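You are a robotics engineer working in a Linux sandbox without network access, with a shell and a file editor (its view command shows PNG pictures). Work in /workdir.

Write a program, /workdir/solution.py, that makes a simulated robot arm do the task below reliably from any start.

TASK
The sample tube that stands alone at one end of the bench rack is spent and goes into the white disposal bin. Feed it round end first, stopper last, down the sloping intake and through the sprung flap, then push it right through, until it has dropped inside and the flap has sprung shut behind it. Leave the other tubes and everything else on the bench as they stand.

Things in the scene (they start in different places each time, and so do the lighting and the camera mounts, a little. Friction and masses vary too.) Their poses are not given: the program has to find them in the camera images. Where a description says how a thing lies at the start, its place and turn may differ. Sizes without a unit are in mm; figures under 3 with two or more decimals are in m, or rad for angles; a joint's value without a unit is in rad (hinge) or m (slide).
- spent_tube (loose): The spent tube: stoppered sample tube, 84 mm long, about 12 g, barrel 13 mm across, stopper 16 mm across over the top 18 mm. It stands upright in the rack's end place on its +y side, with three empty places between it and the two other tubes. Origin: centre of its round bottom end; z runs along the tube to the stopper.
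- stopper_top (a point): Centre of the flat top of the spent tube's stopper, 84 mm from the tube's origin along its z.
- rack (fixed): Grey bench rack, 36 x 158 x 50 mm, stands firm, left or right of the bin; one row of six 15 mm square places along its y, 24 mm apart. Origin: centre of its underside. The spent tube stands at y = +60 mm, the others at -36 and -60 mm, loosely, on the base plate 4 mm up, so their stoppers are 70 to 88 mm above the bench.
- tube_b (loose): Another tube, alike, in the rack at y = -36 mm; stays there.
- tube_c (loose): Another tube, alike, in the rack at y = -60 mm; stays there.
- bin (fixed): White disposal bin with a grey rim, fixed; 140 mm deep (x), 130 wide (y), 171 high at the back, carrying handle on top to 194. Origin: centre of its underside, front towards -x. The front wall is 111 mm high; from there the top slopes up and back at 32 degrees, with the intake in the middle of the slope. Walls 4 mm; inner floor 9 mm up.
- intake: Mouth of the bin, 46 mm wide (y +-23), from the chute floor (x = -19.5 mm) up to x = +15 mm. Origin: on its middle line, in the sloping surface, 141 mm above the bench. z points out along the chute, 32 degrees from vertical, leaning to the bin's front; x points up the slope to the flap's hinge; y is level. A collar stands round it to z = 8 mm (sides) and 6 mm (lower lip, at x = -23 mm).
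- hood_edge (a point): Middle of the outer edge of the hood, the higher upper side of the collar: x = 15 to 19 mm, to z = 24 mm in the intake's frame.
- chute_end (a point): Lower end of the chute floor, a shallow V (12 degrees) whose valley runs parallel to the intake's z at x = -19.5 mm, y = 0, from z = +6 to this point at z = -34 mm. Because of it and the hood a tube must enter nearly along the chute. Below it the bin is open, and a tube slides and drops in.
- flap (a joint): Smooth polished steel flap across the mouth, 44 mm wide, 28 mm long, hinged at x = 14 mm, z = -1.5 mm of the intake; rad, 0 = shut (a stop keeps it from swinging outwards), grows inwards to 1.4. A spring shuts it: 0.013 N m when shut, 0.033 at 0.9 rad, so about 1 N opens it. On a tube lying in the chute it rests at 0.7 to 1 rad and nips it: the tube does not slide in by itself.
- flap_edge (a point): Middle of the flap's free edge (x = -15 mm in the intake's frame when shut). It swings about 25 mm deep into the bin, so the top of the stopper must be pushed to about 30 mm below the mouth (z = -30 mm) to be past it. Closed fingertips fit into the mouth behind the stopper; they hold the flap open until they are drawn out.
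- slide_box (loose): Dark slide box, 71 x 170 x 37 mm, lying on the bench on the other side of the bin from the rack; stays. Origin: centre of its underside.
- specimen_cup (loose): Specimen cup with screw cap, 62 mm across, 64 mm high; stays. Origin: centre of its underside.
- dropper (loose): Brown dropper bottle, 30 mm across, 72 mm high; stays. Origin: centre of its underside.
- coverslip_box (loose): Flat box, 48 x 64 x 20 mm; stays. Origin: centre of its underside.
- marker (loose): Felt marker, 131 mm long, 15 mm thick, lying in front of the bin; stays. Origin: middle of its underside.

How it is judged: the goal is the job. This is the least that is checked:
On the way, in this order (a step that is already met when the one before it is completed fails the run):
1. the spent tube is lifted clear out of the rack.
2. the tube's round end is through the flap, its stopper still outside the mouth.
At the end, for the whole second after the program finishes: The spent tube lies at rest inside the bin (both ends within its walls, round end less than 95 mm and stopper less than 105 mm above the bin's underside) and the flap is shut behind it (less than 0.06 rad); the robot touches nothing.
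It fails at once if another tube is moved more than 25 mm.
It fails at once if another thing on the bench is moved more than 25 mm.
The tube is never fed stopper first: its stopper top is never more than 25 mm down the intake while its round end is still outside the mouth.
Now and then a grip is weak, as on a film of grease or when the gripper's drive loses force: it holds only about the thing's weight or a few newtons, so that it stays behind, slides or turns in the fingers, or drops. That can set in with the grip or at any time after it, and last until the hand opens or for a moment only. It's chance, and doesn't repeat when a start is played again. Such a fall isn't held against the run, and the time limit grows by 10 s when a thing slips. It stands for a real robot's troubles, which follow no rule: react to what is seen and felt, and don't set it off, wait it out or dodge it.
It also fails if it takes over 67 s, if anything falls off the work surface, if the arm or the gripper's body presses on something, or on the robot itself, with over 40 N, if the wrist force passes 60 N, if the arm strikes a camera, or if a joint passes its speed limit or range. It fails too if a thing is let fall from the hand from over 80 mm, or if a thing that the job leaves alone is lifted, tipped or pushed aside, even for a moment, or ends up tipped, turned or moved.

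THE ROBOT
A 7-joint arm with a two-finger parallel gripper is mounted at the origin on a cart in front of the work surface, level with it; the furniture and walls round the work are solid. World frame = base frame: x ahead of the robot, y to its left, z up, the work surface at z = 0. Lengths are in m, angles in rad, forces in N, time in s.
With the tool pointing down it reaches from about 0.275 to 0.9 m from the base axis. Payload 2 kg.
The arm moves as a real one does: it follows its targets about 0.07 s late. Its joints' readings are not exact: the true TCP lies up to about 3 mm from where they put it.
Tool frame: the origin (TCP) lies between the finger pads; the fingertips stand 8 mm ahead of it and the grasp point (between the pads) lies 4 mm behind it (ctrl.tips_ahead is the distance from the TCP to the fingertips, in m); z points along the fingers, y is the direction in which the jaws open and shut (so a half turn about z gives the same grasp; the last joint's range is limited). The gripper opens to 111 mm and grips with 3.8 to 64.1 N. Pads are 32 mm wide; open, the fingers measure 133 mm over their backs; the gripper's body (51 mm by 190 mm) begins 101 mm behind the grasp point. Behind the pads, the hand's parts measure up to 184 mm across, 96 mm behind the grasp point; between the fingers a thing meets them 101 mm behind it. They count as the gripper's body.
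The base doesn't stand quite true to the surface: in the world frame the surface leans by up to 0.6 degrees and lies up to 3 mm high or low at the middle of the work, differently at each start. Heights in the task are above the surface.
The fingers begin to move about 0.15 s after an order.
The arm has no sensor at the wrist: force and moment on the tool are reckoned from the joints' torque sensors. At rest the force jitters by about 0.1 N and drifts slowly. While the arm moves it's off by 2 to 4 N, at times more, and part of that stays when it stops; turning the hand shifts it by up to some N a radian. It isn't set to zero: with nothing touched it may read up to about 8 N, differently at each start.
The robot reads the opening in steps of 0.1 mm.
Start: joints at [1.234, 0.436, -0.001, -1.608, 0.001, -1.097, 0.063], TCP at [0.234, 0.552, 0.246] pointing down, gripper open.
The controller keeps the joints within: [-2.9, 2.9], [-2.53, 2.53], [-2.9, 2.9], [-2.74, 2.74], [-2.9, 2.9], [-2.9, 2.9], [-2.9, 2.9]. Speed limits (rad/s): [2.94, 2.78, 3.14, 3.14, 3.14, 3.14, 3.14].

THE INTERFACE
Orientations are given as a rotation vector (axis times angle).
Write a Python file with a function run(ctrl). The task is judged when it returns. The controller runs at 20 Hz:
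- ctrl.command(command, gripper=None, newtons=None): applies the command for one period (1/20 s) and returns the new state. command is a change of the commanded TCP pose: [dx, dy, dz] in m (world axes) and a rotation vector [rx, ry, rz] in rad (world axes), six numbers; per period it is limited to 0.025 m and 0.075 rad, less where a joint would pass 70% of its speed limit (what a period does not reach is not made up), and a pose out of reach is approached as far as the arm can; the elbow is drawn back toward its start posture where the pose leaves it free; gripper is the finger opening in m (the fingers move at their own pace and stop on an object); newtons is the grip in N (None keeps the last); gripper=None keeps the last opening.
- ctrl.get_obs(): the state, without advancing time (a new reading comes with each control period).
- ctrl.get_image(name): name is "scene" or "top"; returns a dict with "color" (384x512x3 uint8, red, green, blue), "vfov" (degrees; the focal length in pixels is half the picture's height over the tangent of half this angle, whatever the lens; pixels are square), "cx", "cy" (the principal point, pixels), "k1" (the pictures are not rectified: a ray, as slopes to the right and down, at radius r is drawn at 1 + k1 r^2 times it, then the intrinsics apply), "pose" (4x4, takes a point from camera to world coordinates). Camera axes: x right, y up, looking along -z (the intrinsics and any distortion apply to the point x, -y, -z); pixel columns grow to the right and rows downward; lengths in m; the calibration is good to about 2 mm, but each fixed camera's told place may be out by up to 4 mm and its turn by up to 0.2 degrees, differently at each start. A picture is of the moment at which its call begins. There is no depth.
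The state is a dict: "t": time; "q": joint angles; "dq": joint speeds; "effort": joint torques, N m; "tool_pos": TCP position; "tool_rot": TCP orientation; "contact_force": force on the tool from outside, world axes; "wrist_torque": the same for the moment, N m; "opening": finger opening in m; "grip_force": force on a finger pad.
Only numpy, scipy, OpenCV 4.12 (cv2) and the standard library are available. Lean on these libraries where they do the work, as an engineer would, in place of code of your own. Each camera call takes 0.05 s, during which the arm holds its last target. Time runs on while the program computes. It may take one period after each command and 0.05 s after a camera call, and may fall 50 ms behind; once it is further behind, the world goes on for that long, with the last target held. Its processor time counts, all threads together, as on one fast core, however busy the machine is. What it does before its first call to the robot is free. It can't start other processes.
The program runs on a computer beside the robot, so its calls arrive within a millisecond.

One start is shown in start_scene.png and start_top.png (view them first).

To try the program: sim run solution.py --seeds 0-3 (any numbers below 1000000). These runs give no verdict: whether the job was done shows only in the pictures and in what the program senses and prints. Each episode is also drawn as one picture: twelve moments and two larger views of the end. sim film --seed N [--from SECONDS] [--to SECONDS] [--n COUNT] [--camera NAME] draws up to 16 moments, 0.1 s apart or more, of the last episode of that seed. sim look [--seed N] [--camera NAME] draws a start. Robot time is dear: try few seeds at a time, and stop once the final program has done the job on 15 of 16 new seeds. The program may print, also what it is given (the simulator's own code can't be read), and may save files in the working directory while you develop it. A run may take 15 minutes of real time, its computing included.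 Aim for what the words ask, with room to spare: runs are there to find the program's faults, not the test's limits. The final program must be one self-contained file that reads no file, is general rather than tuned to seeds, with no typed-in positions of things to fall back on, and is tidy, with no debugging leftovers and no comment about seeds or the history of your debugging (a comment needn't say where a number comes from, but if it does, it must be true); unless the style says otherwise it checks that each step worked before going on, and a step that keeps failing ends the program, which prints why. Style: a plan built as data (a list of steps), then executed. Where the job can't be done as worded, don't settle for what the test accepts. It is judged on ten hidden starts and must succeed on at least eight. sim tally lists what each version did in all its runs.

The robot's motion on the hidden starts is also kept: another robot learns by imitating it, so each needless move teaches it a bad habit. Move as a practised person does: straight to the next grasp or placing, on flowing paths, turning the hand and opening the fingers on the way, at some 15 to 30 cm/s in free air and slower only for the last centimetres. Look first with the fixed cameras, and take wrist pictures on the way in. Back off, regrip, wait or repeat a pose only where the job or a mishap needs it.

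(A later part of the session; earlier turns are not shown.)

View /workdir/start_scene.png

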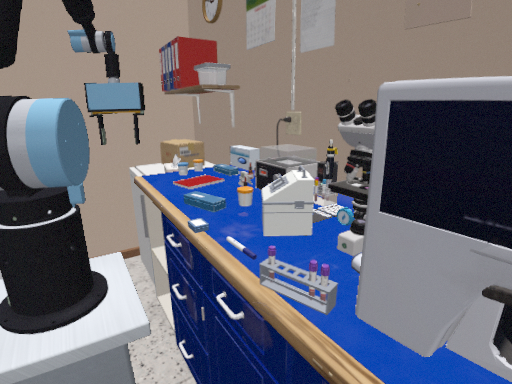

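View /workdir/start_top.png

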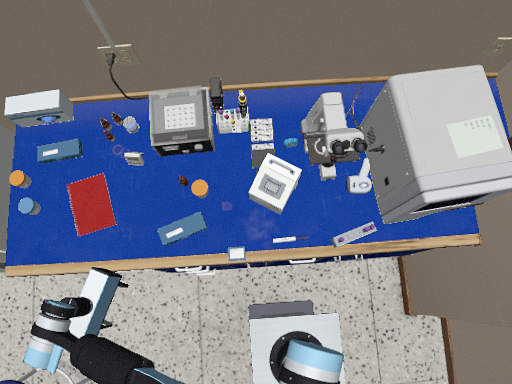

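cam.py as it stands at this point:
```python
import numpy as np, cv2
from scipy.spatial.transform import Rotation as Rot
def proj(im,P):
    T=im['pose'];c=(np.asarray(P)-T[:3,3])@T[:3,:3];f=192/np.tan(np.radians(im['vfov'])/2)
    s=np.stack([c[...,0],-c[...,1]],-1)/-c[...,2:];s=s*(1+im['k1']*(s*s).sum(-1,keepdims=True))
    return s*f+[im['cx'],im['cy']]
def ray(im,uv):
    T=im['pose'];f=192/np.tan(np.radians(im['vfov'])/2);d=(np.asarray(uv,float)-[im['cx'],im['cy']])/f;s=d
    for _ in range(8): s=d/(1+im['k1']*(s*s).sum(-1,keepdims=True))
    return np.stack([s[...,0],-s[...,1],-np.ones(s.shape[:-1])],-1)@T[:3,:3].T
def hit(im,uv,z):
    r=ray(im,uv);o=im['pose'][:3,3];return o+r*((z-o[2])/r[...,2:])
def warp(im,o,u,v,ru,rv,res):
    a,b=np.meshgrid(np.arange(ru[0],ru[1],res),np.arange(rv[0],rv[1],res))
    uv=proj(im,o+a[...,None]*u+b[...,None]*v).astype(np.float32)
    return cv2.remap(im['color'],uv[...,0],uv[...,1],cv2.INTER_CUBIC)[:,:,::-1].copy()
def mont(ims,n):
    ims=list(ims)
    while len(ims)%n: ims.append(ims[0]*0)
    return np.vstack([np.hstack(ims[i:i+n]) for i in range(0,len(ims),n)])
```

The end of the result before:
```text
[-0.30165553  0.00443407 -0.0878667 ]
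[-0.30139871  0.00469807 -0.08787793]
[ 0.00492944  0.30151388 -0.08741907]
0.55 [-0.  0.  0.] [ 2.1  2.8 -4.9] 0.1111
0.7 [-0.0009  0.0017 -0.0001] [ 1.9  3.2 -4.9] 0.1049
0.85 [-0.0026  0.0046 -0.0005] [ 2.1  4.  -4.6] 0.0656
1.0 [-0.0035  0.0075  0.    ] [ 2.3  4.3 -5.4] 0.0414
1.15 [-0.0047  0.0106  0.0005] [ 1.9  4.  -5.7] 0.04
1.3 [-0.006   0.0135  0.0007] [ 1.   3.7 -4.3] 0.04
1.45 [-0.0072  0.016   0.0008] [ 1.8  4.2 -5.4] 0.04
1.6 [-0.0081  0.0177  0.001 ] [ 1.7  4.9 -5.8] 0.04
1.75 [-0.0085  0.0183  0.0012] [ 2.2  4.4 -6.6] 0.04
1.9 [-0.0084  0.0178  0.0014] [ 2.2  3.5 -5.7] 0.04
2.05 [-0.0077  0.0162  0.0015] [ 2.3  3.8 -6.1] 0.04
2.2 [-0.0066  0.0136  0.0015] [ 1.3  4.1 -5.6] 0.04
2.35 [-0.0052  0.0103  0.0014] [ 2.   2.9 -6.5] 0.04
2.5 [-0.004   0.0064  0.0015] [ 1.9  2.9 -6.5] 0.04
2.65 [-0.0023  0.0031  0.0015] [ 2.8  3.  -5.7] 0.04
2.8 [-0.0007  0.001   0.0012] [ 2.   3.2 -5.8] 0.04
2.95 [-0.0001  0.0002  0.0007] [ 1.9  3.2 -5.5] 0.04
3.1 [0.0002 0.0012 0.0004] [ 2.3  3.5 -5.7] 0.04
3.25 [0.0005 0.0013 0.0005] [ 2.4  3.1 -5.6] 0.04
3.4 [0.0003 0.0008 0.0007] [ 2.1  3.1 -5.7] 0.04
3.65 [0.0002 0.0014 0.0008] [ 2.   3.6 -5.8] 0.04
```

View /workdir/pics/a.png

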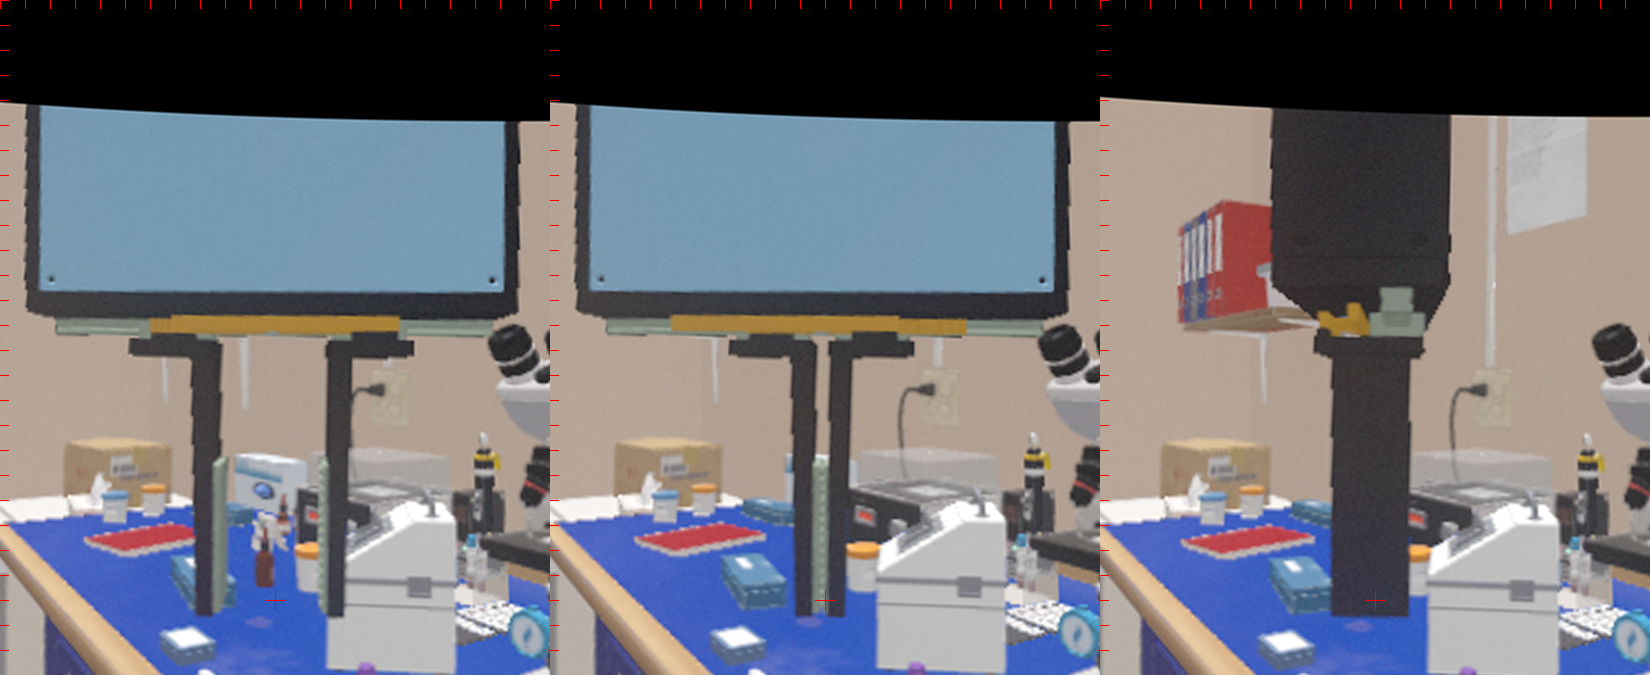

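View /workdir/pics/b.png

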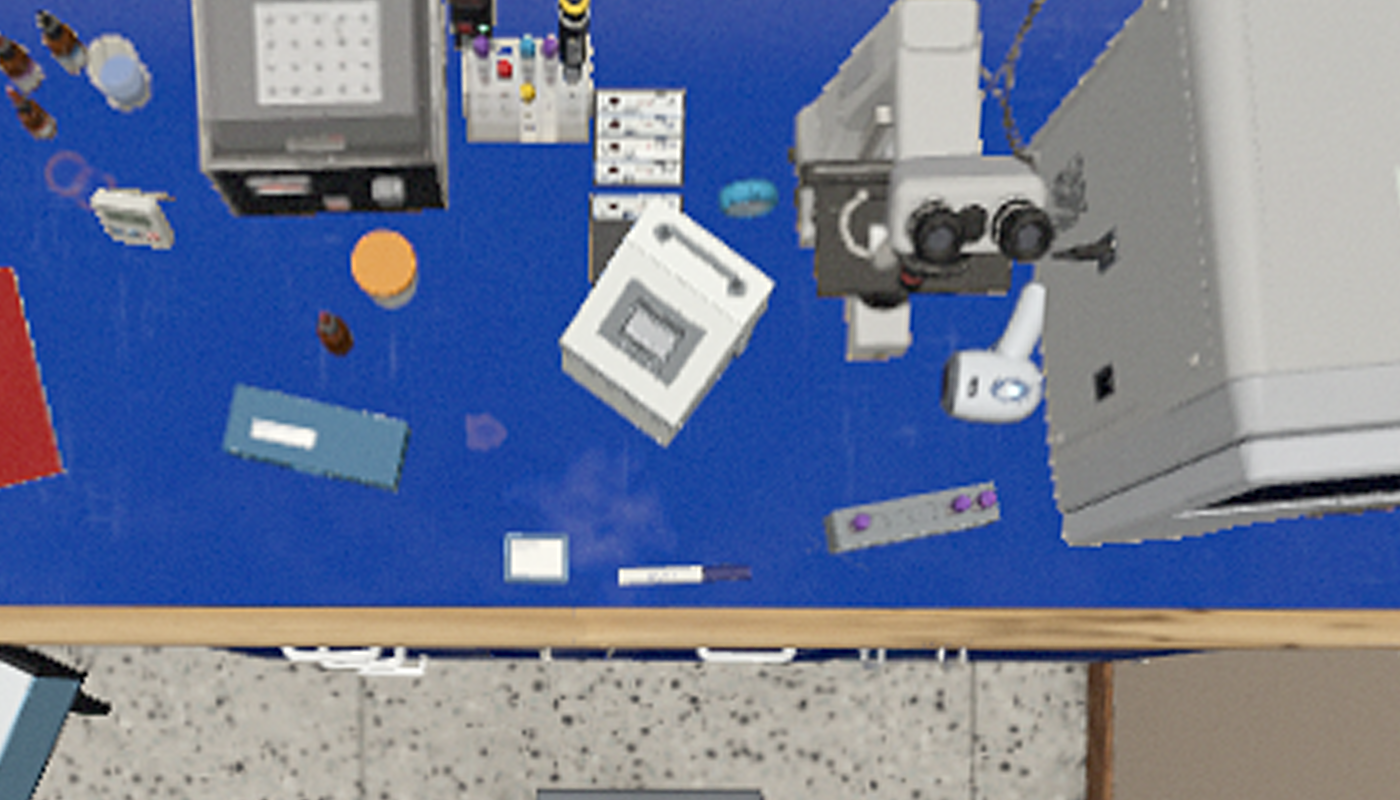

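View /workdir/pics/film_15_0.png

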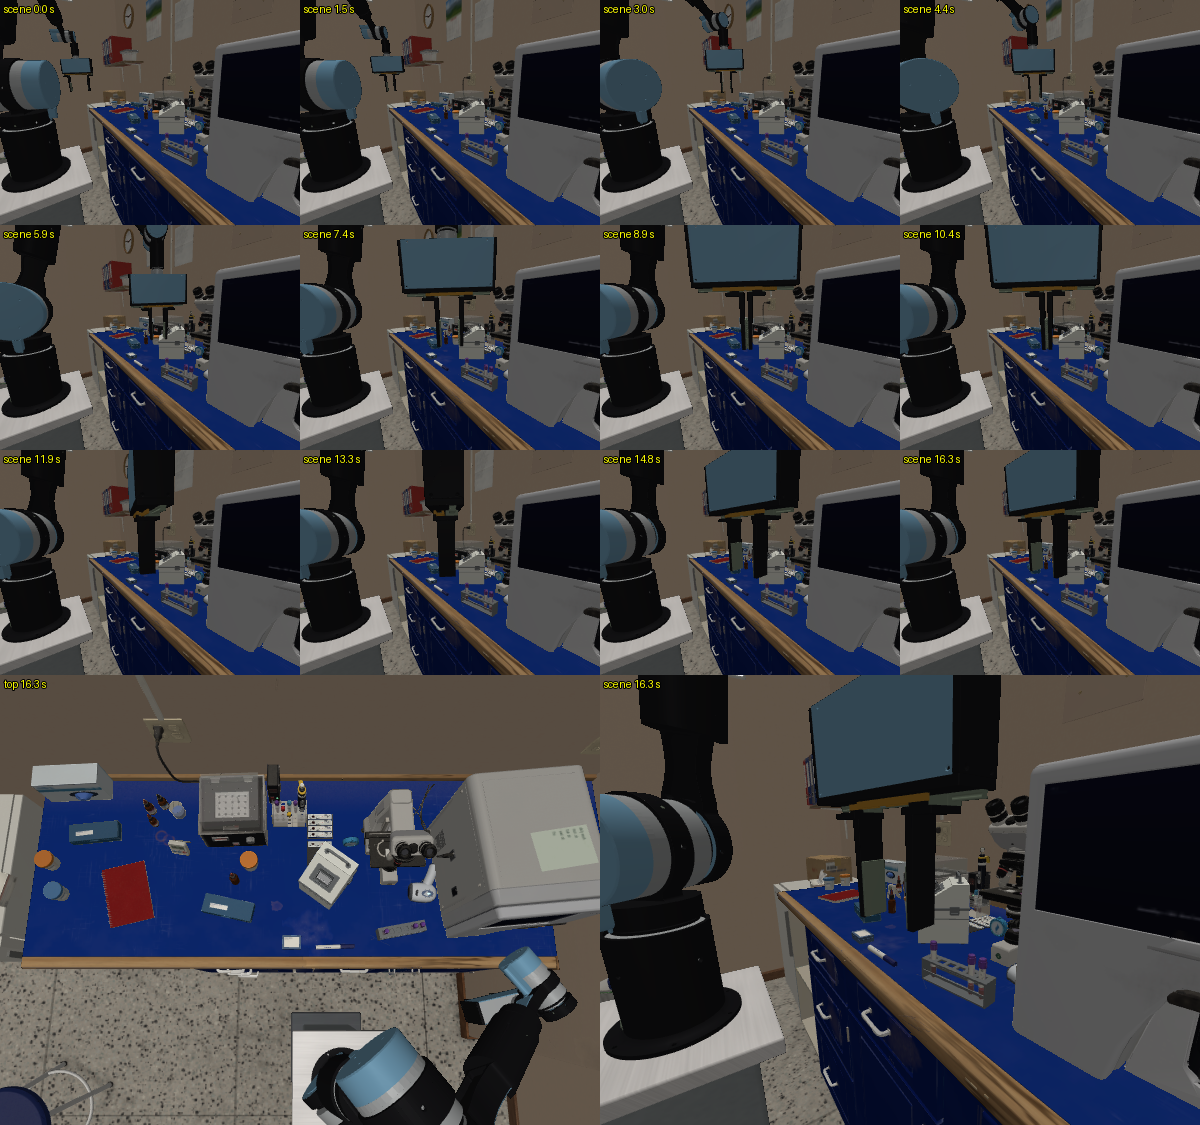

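```bash
cd /workdir; python3 - <<'E'
from cam import *
import pickle
D=[pickle.load(open(f'data/{i}.pkl','rb')) for i in range(14)]
def crop(im,c,r,k): 
    return cv2.resize(im['color'][c[1]-r:c[1]+r,c[0]-r:c[0]+r,::-1],None,fx=k,fy=k,interpolation=cv2.INTER_NEAREST)
ims=[crop(D[1]['scene'],(278,196),42,6),crop(D[1]['scene'],(315,268),42,6),crop(D[1]['top'],(248,165),36,7),
crop(D[8]['scene'],(278,204),42,6),crop(D[8]['scene'],(215,205),28,9),crop(D[8]['top'],(207,215),28,9),
crop(D[1]['scene'],(115,110),42,6),crop(D[1]['top'],(95,300),42,6),crop(D[1]['top'],(345,210),28,9)]
cv2.imwrite('pics/a.png',mont(ims,3))
E
```

View /workdir/pics/a.png

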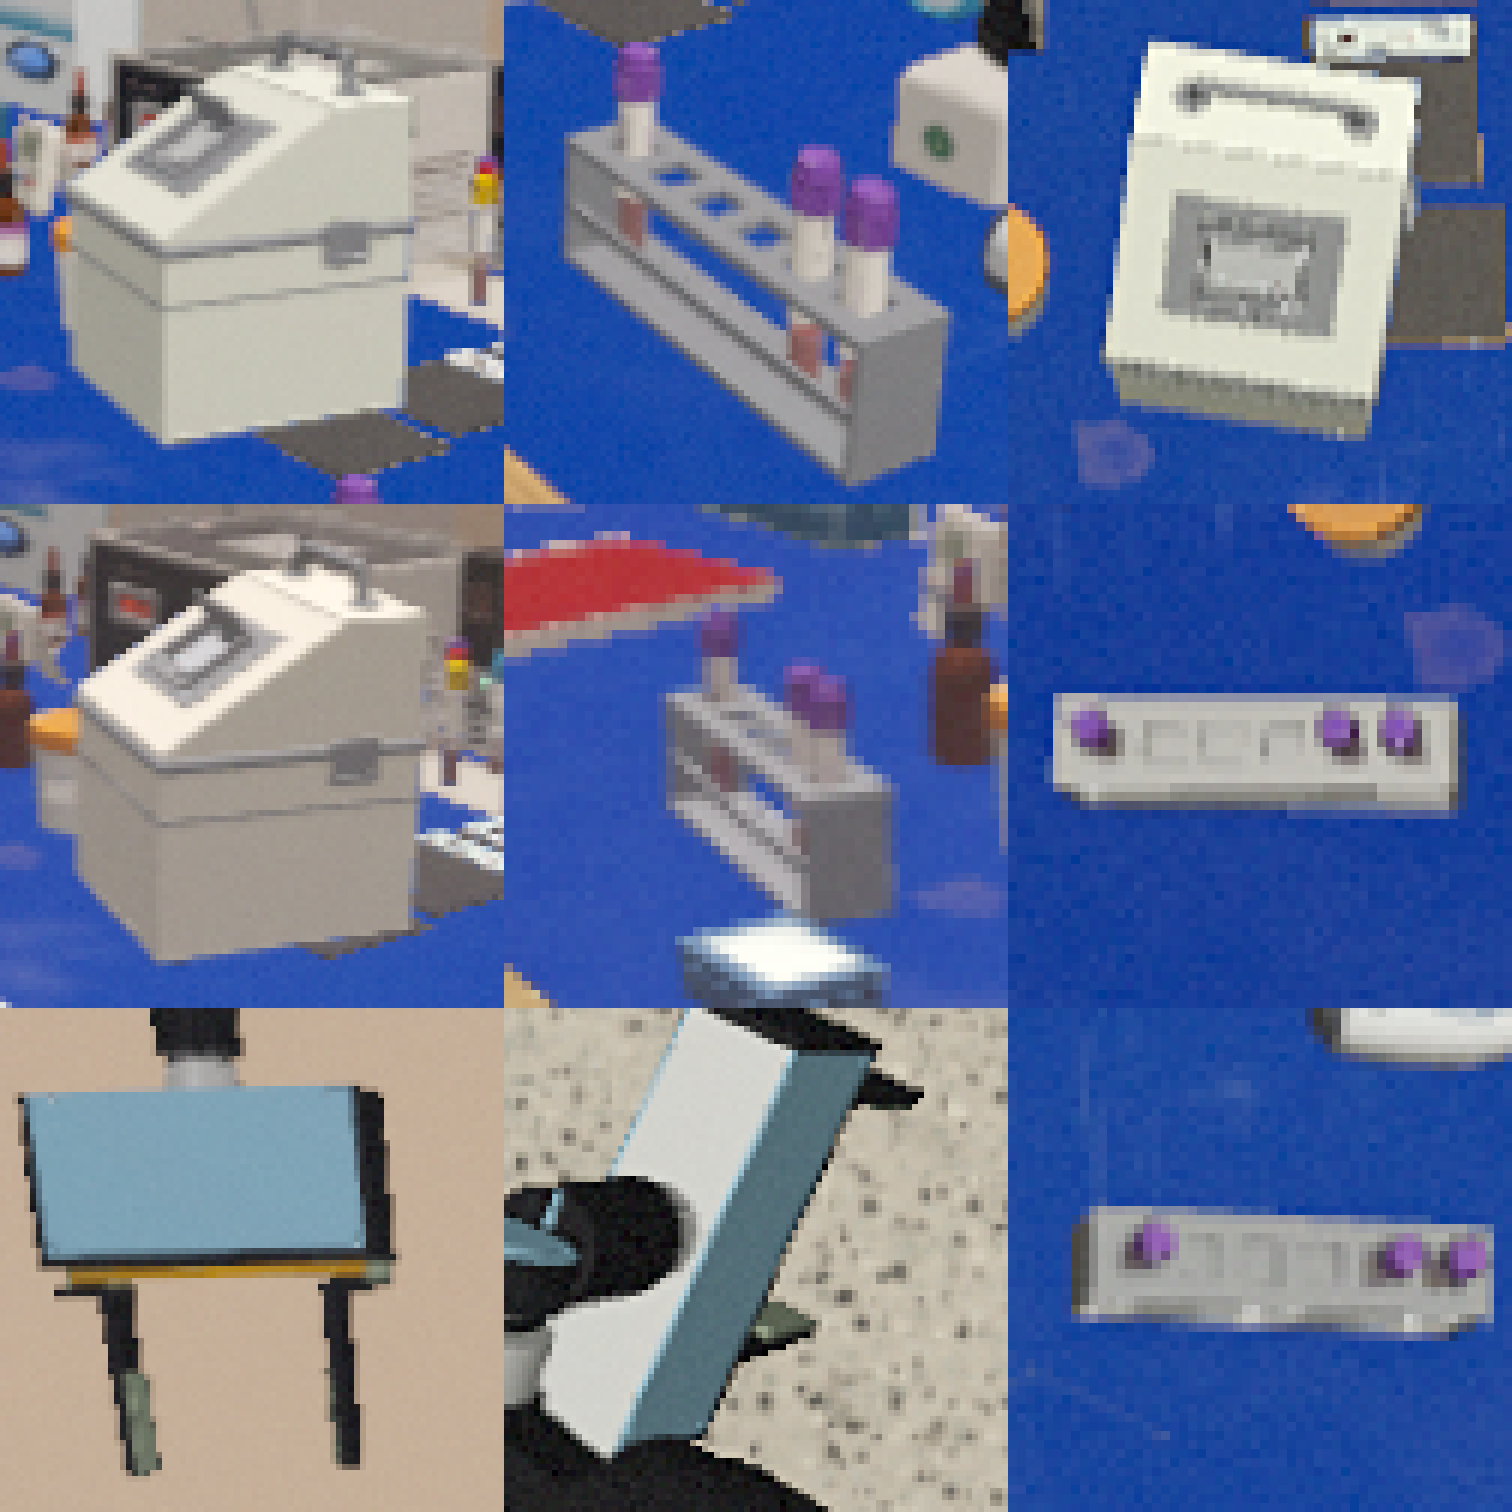

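```bash
cd /workdir; cat > vis.py <<'E'
import itertools
from dataclasses import dataclass

import cv2
import numpy as np
from scipy.optimize import least_squares
from scipy.spatial.transform import Rotation

MM = 1e-3
X, Y, Z = np.eye(3)

class StepFailed(Exception):
    pass

def pose(position=(0, 0, 0), rotvec=(0, 0, 0)):
    T = np.eye(4)
    T[:3, :3] = cv2.Rodrigues(np.asarray(rotvec, float))[0]
    T[:3, 3] = position
    return T

def apply(T, points):
    return np.asarray(points) @ T[:3, :3].T + T[:3, 3]

def unit(v):
    return v / np.linalg.norm(v, axis=-1, keepdims=True)

def rectangle(centre, u, v):
    return np.array([centre - u - v, centre + u - v, centre + u + v, centre - u + v])

INTAKE = pose((-22 * MM, 0, 141 * MM), -np.radians(32) * Y)
BIN_CORNERS = MM * np.array([(x, y, z) for y in (-65, 65) for x, z in
                             [(-70, 0), (-70, 111), (26, 171), (70, 171), (70, 0)]])
PLATE = apply(INTAKE, MM * rectangle(-2 * X, 33 * X, 39 * Y))
RACK_CORNERS = MM * np.array(list(itertools.product((-18, 18), (-79, 79), (0, 50))))
RACK_PLACES = MM * np.array([60, -36, -60])
PANEL = MM * rectangle(np.array([-25.5, 0, -168]), 91 * Y, 45 * Z)

@dataclass
class Outline:
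    body: str
    corners: np.ndarray
    tint: tuple

OUTLINES = {'bin': Outline("bin", BIN_CORNERS, (1, 0, 0)), 'plate': Outline("bin", PLATE, (-.4, -.4, -.4)),
            'rack': Outline("rack", RACK_CORNERS, (1, 0, 0)), 'panel': Outline("hand", PANEL, (-.5, .5, 1))}

class View:
    def __init__(self, name, image, tool):
        self.name, self.tool = name, tool
        self.rgb = image["color"].astype(np.float32)
        self.told = np.array(image["pose"]) @ np.diag([1., -1, -1, 1])
        self.focal = self.rgb.shape[0] / 2 / np.tan(np.radians(image["vfov"]) / 2)
        self.centre = np.array([image["cx"], image["cy"]])
        self.k1 = image["k1"]
        self.pose = self.told

    def project(self, points, camera=None):
        T = self.pose if camera is None else camera
        local = (points - T[:3, 3]) @ T[:3, :3]
        slope = local[..., :2] / local[..., 2:]
        return self.centre + self.focal * slope * (1 + self.k1 * (slope ** 2).sum(-1, keepdims=True))

    def sample(self, pixels):
        flat = pixels.reshape(-1, pixels.shape[-2], 2).astype(np.float32)
        return cv2.remap(self.rgb, flat, None, cv2.INTER_LINEAR, borderMode=cv2.BORDER_REPLICATE).reshape(*pixels.shape[:-1], 3)

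def purple(rgb):
    return np.minimum(rgb[..., 0], rgb[..., 2]) - rgb[..., 1]

def plan_grid(height, step):
    x, y = np.meshgrid(np.arange(0.25, 0.9, step), np.arange(-0.6, 0.6, step), indexing="ij")
    return np.dstack([x, y, np.full_like(x, height)])

def find_bin(top):
    step = 4 * MM
    grid = plan_grid(INTAKE[2, 3], step)
    red = top.sample(top.project(grid))[..., 0].copy()
    offsets = np.dstack(np.meshgrid(*[np.arange(-22, 23) * step] * 2, indexing="ij"))
    best = (-1, None)
    for yaw in np.radians(np.arange(-90, 91, 5)):
        x, y = np.moveaxis(offsets @ pose(rotvec=yaw * Z)[:2, :2], -1, 0)
        lid = (abs(x) < 70 * MM) & (abs(y) < 65 * MM)
        plate = (abs(x - INTAKE[0, 3]) < 28 * MM) & (abs(y) < 39 * MM)
        score = cv2.matchTemplate(red, (lid - 0.5 * plate).astype(np.float32), cv2.TM_CCOEFF_NORMED)
        _, peak, _, (col, row) = cv2.minMaxLoc(score)
        if peak > best[0]:
            best = (peak, np.r_[grid[row + 22, col + 22, :2], yaw])
    return best

def find_rack(top):
    step = 2 * MM
    grid = plan_grid(82 * MM, step)
    level = cv2.GaussianBlur(purple(top.sample(top.project(grid))), (0, 0), 1.5)
    peaks = (level == cv2.dilate(level, np.ones((7, 7)))) & (level > 12)
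    spots = grid[peaks][np.argsort(-level[peaks])[:12], :2]
    best = (np.inf, None)
    for triple in itertools.permutations(spots, 3):
        along = unit(triple[0] - triple[2])
        centres = triple - np.outer(RACK_PLACES, along)
        misfit = np.ptp(centres, axis=0).max()
        if misfit < best[0]:
            best = (misfit, np.r_[centres.mean(0), np.arctan2(-along[0], along[1])])
    return best

def find_edges(view, corners, tint, reach):
    """returns weights on corners, pixel, normal"""
    pixels = view.project(corners)
    hull = cv2.convexHull(pixels.astype(np.float32), returnPoints=False).ravel()
    pieces = 8
    share = np.linspace(0.1, 0.9, pieces * 3)[:, None]
    pick = np.eye(len(corners))
    sides = [(a, b) for a, b in zip(hull, np.roll(hull, -1)) if np.linalg.norm(pixels[a] - pixels[b]) > 6]
    mix = np.concatenate([(1 - share) * pick[a] + share * pick[b] for a, b in sides]).reshape(-1, 3, len(corners))
    spots = view.project(mix @ corners)
    along = unit(spots[:, 2] - spots[:, 0])
    normal = np.c_[along[:, 1], -along[:, 0]]
    offsets = np.arange(-1.5 * reach - 3, 1.5 * reach + 3.1, 0.25)
    profile = (view.sample(spots[:, :, None] + offsets[:, None] * normal[:, None, None]) @ np.float32(tint)).mean(1)
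    drop = -cv2.sepFilter2D(profile, -1, np.float32([-1, -1, -1, 0, 1, 1, 1]) / 3, np.ones(1))
    rows = np.arange(len(drop))
    shifts = np.array(list(itertools.product(np.arange(-reach, reach + 0.1, 0.5), repeat=2)))
    index = np.rint((shifts @ normal.T - offsets[0]) / 0.25).astype(int)
    index = index[np.sqrt(drop.clip(0))[rows, index].sum(1).argmax()]
    near = abs(np.arange(len(offsets)) - index[:, None]) <= 6
    peak = np.where(near, drop, -np.inf).argmax(1)
    strength = drop[rows, peak]
    weight = (drop - 0.5 * strength[:, None]).clip(0) * (abs(np.arange(len(offsets)) - peak[:, None]) <= 5)
    found = (strength > 12) & (abs(peak - index) < 6)
    distance = (weight @ offsets)[found] / weight.sum(1)[found]
    return mix[found, 1], spots[found, 1] + distance[:, None] * normal[found], normal[found], found.mean()

SPREAD = {"scene": [2 * MM] * 3 + [0.0017] * 3, "top": [2 * MM] * 3 + [0.0017] * 3,
          "bench": [1.7 * MM, 0.005, 0.005], "bin": [1, 1, 1], "rack": [1, 1, 1], "hand": [1.3 * MM] * 3}

class World:
    def __init__(self):
        self.state = {k: np.zeros(len(v)) for k, v in SPREAD.items()}
    def frame(self, body, view=None, state=None):
        s = state or self.state
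        if body == "hand":
            return pose(s["hand"]) @ view.tool
        if body in ("scene", "top"):
            return view.told @ pose(s[body][:3], s[body][3:])
        bench = pose((0.55, 0, s["bench"][0]), (*s["bench"][1:], 0)) @ pose((-0.55, 0, 0))
        return bench @ pose((*s[body][:2], 0), s[body][2] * Z)
    def fit(self, sightings, free, reach):
        marks = []
        for view, outline in sightings:
            view.pose = self.frame(view.name, view)
            mix, pixel, normal, share = find_edges(view, apply(self.frame(outline.body, view), outline.corners), outline.tint, reach)
            marks.append((view, outline, mix @ outline.corners, pixel, normal, mix, share))
        spread = np.concatenate([SPREAD[k] for k in free])
        cuts = np.cumsum([len(SPREAD[k]) for k in free])[:-1]
        def unpack(x):
            return {**self.state, **dict(zip(free, np.split(x, cuts)))}
        def misses(x):
            s = unpack(x)
            return [((v.project(apply(self.frame(o.body, v, s), p), self.frame(v.name, v, s)) - px) * n).sum(1) for v, o, p, px, n, _, _ in marks]
        def residuals(x):
            m = np.concatenate(misses(x))
            return np.r_[np.sign(m) * np.sqrt(np.log1p((m / 0.5) ** 2)), x / spread]
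        x = least_squares(residuals, np.concatenate([self.state[k] for k in free]), x_scale=np.minimum(spread, 5 * MM), ftol=1e-3, max_nfev=8).x
        self.state = unpack(x)
        for view, _ in sightings: view.pose = self.frame(view.name, view)
        return marks, misses(x)
E
cat > t1.py <<'E'
from vis import *
import pickle,time,cam
np.set_printoptions(precision=1,suppress=True,linewidth=200)
D=[pickle.load(open(f'data/{i}.pkl','rb')) for i in range(14)]
O=OUTLINES;res=[];ims=[];tex=[]
for d in D:
    t=time.process_time()
    tool=pose(d['obs']['tool_pos'],d['obs']['tool_rot'])
    top,sc=View('top',d['top'],tool),View('scene',d['scene'],tool)
    W=World();a,W.state['bin']=find_bin(top);b,W.state['rack']=find_rack(top);b0=W.state['bin'];r0=W.state['rack']
    t1=time.process_time()
    T=[(top,O[k]) for k in ('bin','plate','rack')];S=[(sc,O[k]) for k in ('bin','rack')]
    W.fit(T,['bin','rack'],4);W.fit(T,['bin','rack'],2)
    W.fit(T+S,['bin','rack','top','scene','bench'],6)
    m,r=W.fit(T+S,['bin','rack','top','scene','bench'],2)
    print('%.2f %.1f'%(a,b*1e3),(W.state['bin']-b0)*1e3,(W.state['rack']-r0)*1e3,W.state['bin']*[1e3,1e3,57.3],W.state['rack']*[1e3,1e3,57.3],W.state['top']*1e3,W.state['scene']*1e3,W.state['bench']*1e3,'%.2f %.2f'%(t1-t,time.process_time()-t1))
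    print('    ',' '.join('%.2f/%.2f/%.2f'%(k[-1],np.median(x),np.median(abs(x))) for k,x in zip(m,r)))
    B=W.frame('bin');I=B@INTAKE
    def w(v,F,u,vv,ru,rv,res=0.4):
        a,b=np.meshgrid(np.arange(*ru,res),np.arange(*rv,res));return v.sample(v.project(apply(F,MM*(a[...,None]*u+b[...,None]*vv))))[...,::-1]
    H=tool@pose((-.0255,0,-.15))
    tex.append([w(top,I,Y,X,(-100,100),(-100,100)),w(sc,B@pose((0,-.065,.09)),X,-Z,(-100,100),(-100,100)),w(sc,H,Y,Z,(-125,125),(-100,150),.5),w(top,W.frame('rack')@pose((0,0,.05)),Y,X,(-100,100),(-100,100)),w(top,B@pose((0,0,.171)),Y,X,(-100,100),(-100,100)),w(top,tool@pose((0,0,-.213)),Y,X,(-125,125),(-125,125),.5)])
av=[np.mean([t[i] for t in tex],0).astype(np.uint8) for i in range(6)]
for a in av:
    for k in range(0,500,25):
        for j in range(0,500,25): a[k,j]=(0,0,255);a[k+1,j]=(0,0,255)
    cv2.drawMarker(a,(250,250),(0,0,255))
cv2.imwrite('pics/a.png',cam.mont(av,3))
E
OMP_NUM_THREADS=1 python3 t1.py
```

View /workdir/pics/a.png

```text
Traceback (most recent call last):
  File "/workdir/t1.py", line 13, in <module>
    W.fit(T,['bin','rack'],4);W.fit(T,['bin','rack'],2)
    ~~~~~^^^^^^^^^^^^^^^^^^^^
  File "/workdir/vis.py", line 150, in fit
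    mix, pixel, normal, share = find_edges(view, apply(self.frame(outline.body, view), outline.corners), outline.tint, reach)
                                ~~~~~~~~~~^^^^^^^^^^^^^^^^^^^^^^^^^^^^^^^^^^^^^^^^^^^^^^^^^^^^^^^^^^^^^^^^^^^^^^^^^^^^^^^^^^^
  File "/workdir/vis.py", line 119, in find_edges
    drop = -cv2.sepFilter2D(profile, -1, np.float32([-1, -1, -1, 0, 1, 1, 1]) / 3, np.ones(1))
            ~~~~~~~~~~~~~~~^^^^^^^^^^^^^^^^^^^^^^^^^^^^^^^^^^^^^^^^^^^^^^^^^^^^^^^^^^^^^^^^^^^
cv2.error: OpenCV(4.12.0) /io/opencv/modules/imgproc/src/filter.dispatch.cpp:1581: error: (-215:Assertion failed) kernelX.type() == kernelY.type() && (kernelX.cols == 1 || kernelX.rows == 1) && (kernelY.cols == 1 || kernelY.rows == 1) in function 'sepFilter2D'
```

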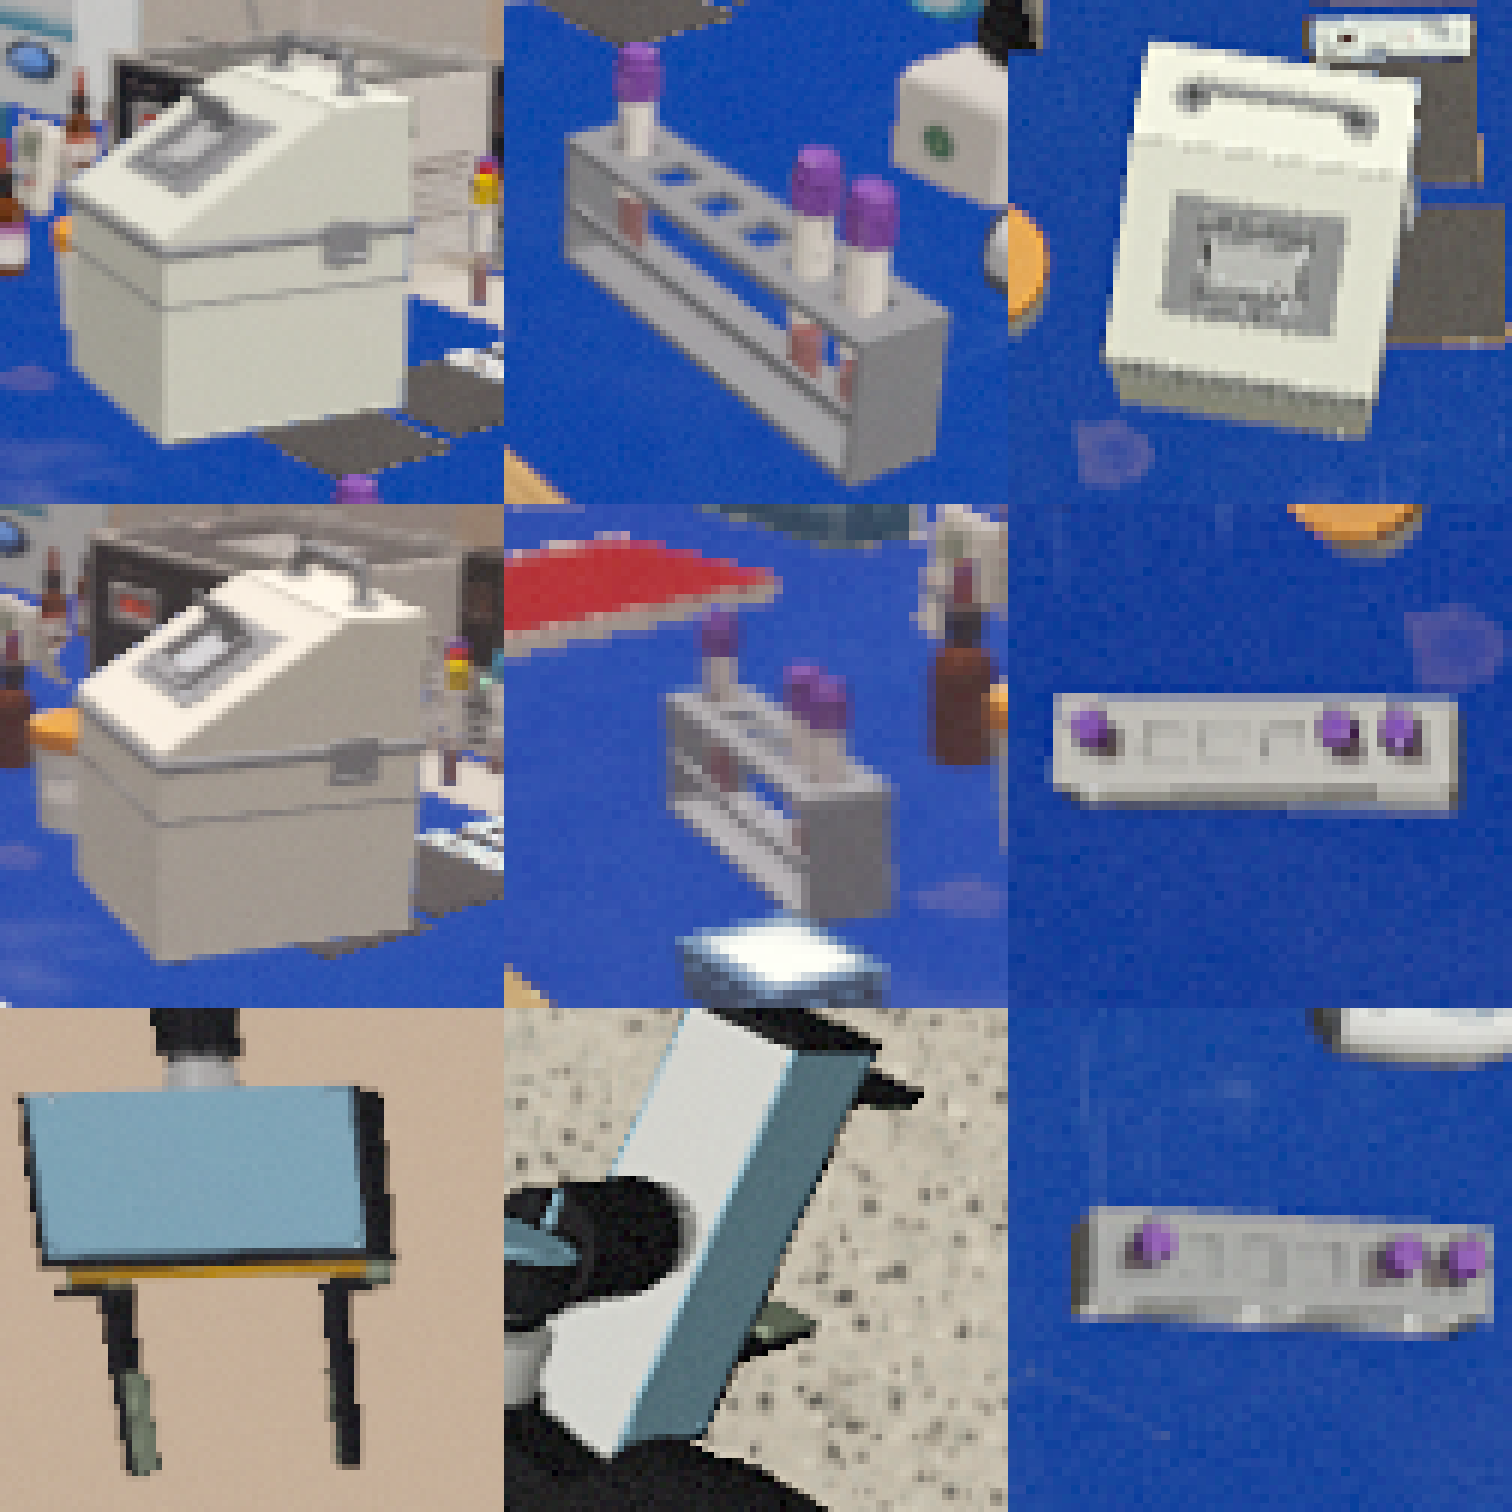

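```bash
cd /workdir; sed -i 's|drop = -cv2.sepFilter2D.*|drop = cv2.filter2D(profile, -1, np.array([[1, 1, 1, 0, -1, -1, -1]]) / 3)|' vis.py; OMP_NUM_THREADS=1 python3 t1.py
```

View /workdir/pics/a.png

```text
0.76 2.0 [  3.   -4.  -35.4] [-0.4  0.4 -3.7] [645.  44. -37.] [ 476.7 -203.8   10.2] [ 0.4  0.8  0.6 -0.7  0.3  0.1] [ 0.4  1.6  1.1 -1.5  0.3 -0.3] [1.8 5.3 0.3] 0.19 0.40
     0.96/-0.01/0.11 1.00/-0.01/0.72 1.00/-0.04/0.09 0.73/-0.12/0.23 0.96/0.11/0.16
0.73 2.1 [12.6 -0.6 -2.9] [ 4.3 -2.1 -5.1] [650.6 139.4 -10.2] [ 489.7 -211.4   -4.1] [ 0.5 -1.6  0.   1.9  0.3  0.2] [-1.7 -0.5 -0.5 -0.4 -1.1 -0.1] [-0.6  3.4  0.4] 0.11 0.23
     1.00/-0.12/0.15 1.00/-0.07/0.78 0.75/-0.09/0.12 0.80/0.25/0.41 0.96/0.03/0.15
0.80 1.2 [ -2.8  -0.2 -85.7] [-4.3 -1.2 11. ] [595.2  79.8 -34.9] [ 434.1 -183.4  -20.8] [ 0.1  1.9 -0.7 -1.8  0.2 -0.3] [ 1.7 -0.5  1.  -0.4  1.3  0.1] [-0.4  6.3 -2.6] 0.15 0.36
     0.84/-0.02/0.08 1.00/-0.09/0.80 1.00/-0.05/0.20 0.79/-0.06/0.20 0.88/0.03/0.12
0.80 0.9 [-3.   6.  -6.7] [ 0.4  1.  -6.6] [575.  158.  -20.4] [ 446.3 -122.8  -15.8] [-1.9 -0.1 -1.1 -0.2 -1.4  0.5] [ 1.  -1.  -1.9  0.4  0.1 -0.2] [-1.9  2.6 -4.1] 0.10 0.22
     0.95/0.07/0.09 0.94/-0.38/0.74 1.00/-0.04/0.17 0.96/0.08/0.17 0.85/0.09/0.14
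0.83 0.9 [  0.7  -0.4 -86.9] [ 1.8 -1.8  6.1] [626.7 199.6 -35. ] [457.7 -89.5 -15.1] [-0.1 -0.7 -0.4  0.9 -0.2 -0.9] [-0.5  1.7  0.1 -0.8  0.7 -0. ] [0.7 1.5 5.2] 0.10 0.24
     1.00/-0.01/0.12 1.00/0.02/0.76 1.00/0.01/0.18 0.91/-0.17/0.30 0.85/0.03/0.09
0.75 2.0 [  3.4  -0.4 -69.4] [-0.1  2.1 11.7] [665.4 123.6 -29. ] [504.2 351.3 -20.4] [-0.5  0.2 -0.8 -0.3  0.1 -1. ] [ 0.5  0.1 -0.2  0.1  1.2  0.1] [-0.5  4.5  0.1] 0.11 0.20
     0.96/0.06/0.14 0.94/-0.41/0.72 0.75/-0.13/0.14 0.93/0.12/0.22 0.92/-0.14/0.15
0.79 1.3 [ -1.4   5.1 -20.7] [2.  6.3 2.2] [616.6  53.1 -26.2] [505.6 334.2  -7.5] [-1.6 -0.7 -0.3  0.6 -1.3 -0.2] [ 0.4  2.6 -1.1 -1.6  0.4 -0. ] [ 1.4  3.6 -0.2] 0.11 0.24
     1.00/0.02/0.08 1.00/-0.06/0.82 1.00/-0.03/0.24 0.82/-0.01/0.18 0.94/-0.02/0.10
0.79 2.0 [  1.9   0.1 -94.7] [1.9 0.6 6.3] [643.9 192.1 -30.4] [ 489.5 -135.8   14.9] [-0.5 -0.4 -0.1  0.3 -0.7  1.1] [ 0.  -0.1 -0.7 -1.2 -0.9 -0.9] [-0.3  8.3 -1.2] 0.13 0.26
     0.96/0.02/0.14 0.97/-0.35/0.79 0.75/-0.13/0.13 0.89/0.02/0.26 0.98/0.15/0.18
0.77 1.9 [12.2  1.8  3.2] [ 5.9  5.5 -4. ] [630.2  85.8 -14.8] [527.8 298.1  -6. ] [-1.9 -1.5  1.2  1.5 -1.6 -0.6] [-0.6  0.3 -2.5  0.6  0.   0.8] [ 0.4 -5.5  0.2] 0.11 0.26
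     0.98/-0.16/0.16 1.00/-0.16/0.82 1.00/0.12/0.24 0.77/0.30/0.31 0.92/0.01/0.12
0.75 1.0 [ 7.9  1.4 -4.5] [-2.7  5.8  8.4] [681.9 105.4 -15.3] [541.3 401.7  20.1] [-1.6  0.2  0.3 -0.1 -1.7 -1.1] [ 1.1  0.7 -1.1  0.1  1.7  0.4] [ 0.6 -3.1  2.9] 0.11 0.27
     0.96/-0.02/0.12 1.00/-0.09/0.83 1.00/-0.01/0.22 0.77/0.12/0.21 0.81/-0.09/0.15
0.74 1.6 [  8.5  -0.9 -56.5] [1.6 1.3 7.4] [662.5  43.1 -33.2] [ 471.  -198.5   15.8] [-0.6 -0.4  0.1  0.6 -0.4 -0.2] [-0.2  1.8 -0.3 -1.5  0.   0.1] [ 1.2  4.6 -1.4] 0.14 0.41
     0.98/-0.04/0.13 0.97/-0.43/0.71 0.91/-0.11/0.12 0.89/0.16/0.24 0.98/-0.03/0.09
0.76 1.0 [   7.    -5.6 -112. ] [ 1.8  0.2 -1.7] [649.   66.4 -36.4] [528.6 341.  -16.7] [-0.4 -0.4  0.9  0.4 -0.  -0.4] [-0.3 -0.3 -0.7  0.9 -0.2  1.1] [ 0.2 -6.7 -4.7] 0.14 0.33
     0.98/-0.02/0.10 1.00/-0.00/0.65 0.75/-0.12/0.12 0.91/0.07/0.40 0.83/-0.14/0.15
0.79 2.2 [ -3.3   1.3 -40.5] [ 0.5 -2.8  0.5] [594.7 205.3 -32.3] [ 464.8 -112.7  -17.8] [ 0.2 -0.  -0.6  0.   0.  -0.7] [-0.  -0.1  0.2 -0.1  0.6  0.3] [-0.4 -0.4 -1.7] 0.15 0.28
     1.00/-0.01/0.06 1.00/0.06/0.84 1.00/-0.02/0.14 0.93/-0.04/0.28 0.88/0.11/0.18
0.79 1.3 [ -7.4  -0.8 -84.6] [-4.6 -1.1 -2.3] [646.6 239.2 -29.9] [484.  -64.  -22.8] [ 0.3  1.8  0.2 -1.8  0.5  0. ] [ 1.4  0.3  1.2 -0.3  1.  -0.5] [0.8 5.5 3. ] 0.15 0.43
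     1.00/-0.00/0.08 1.00/-0.03/0.76 1.00/-0.13/0.15 0.88/-0.00/0.50 0.88/-0.05/0.10
```

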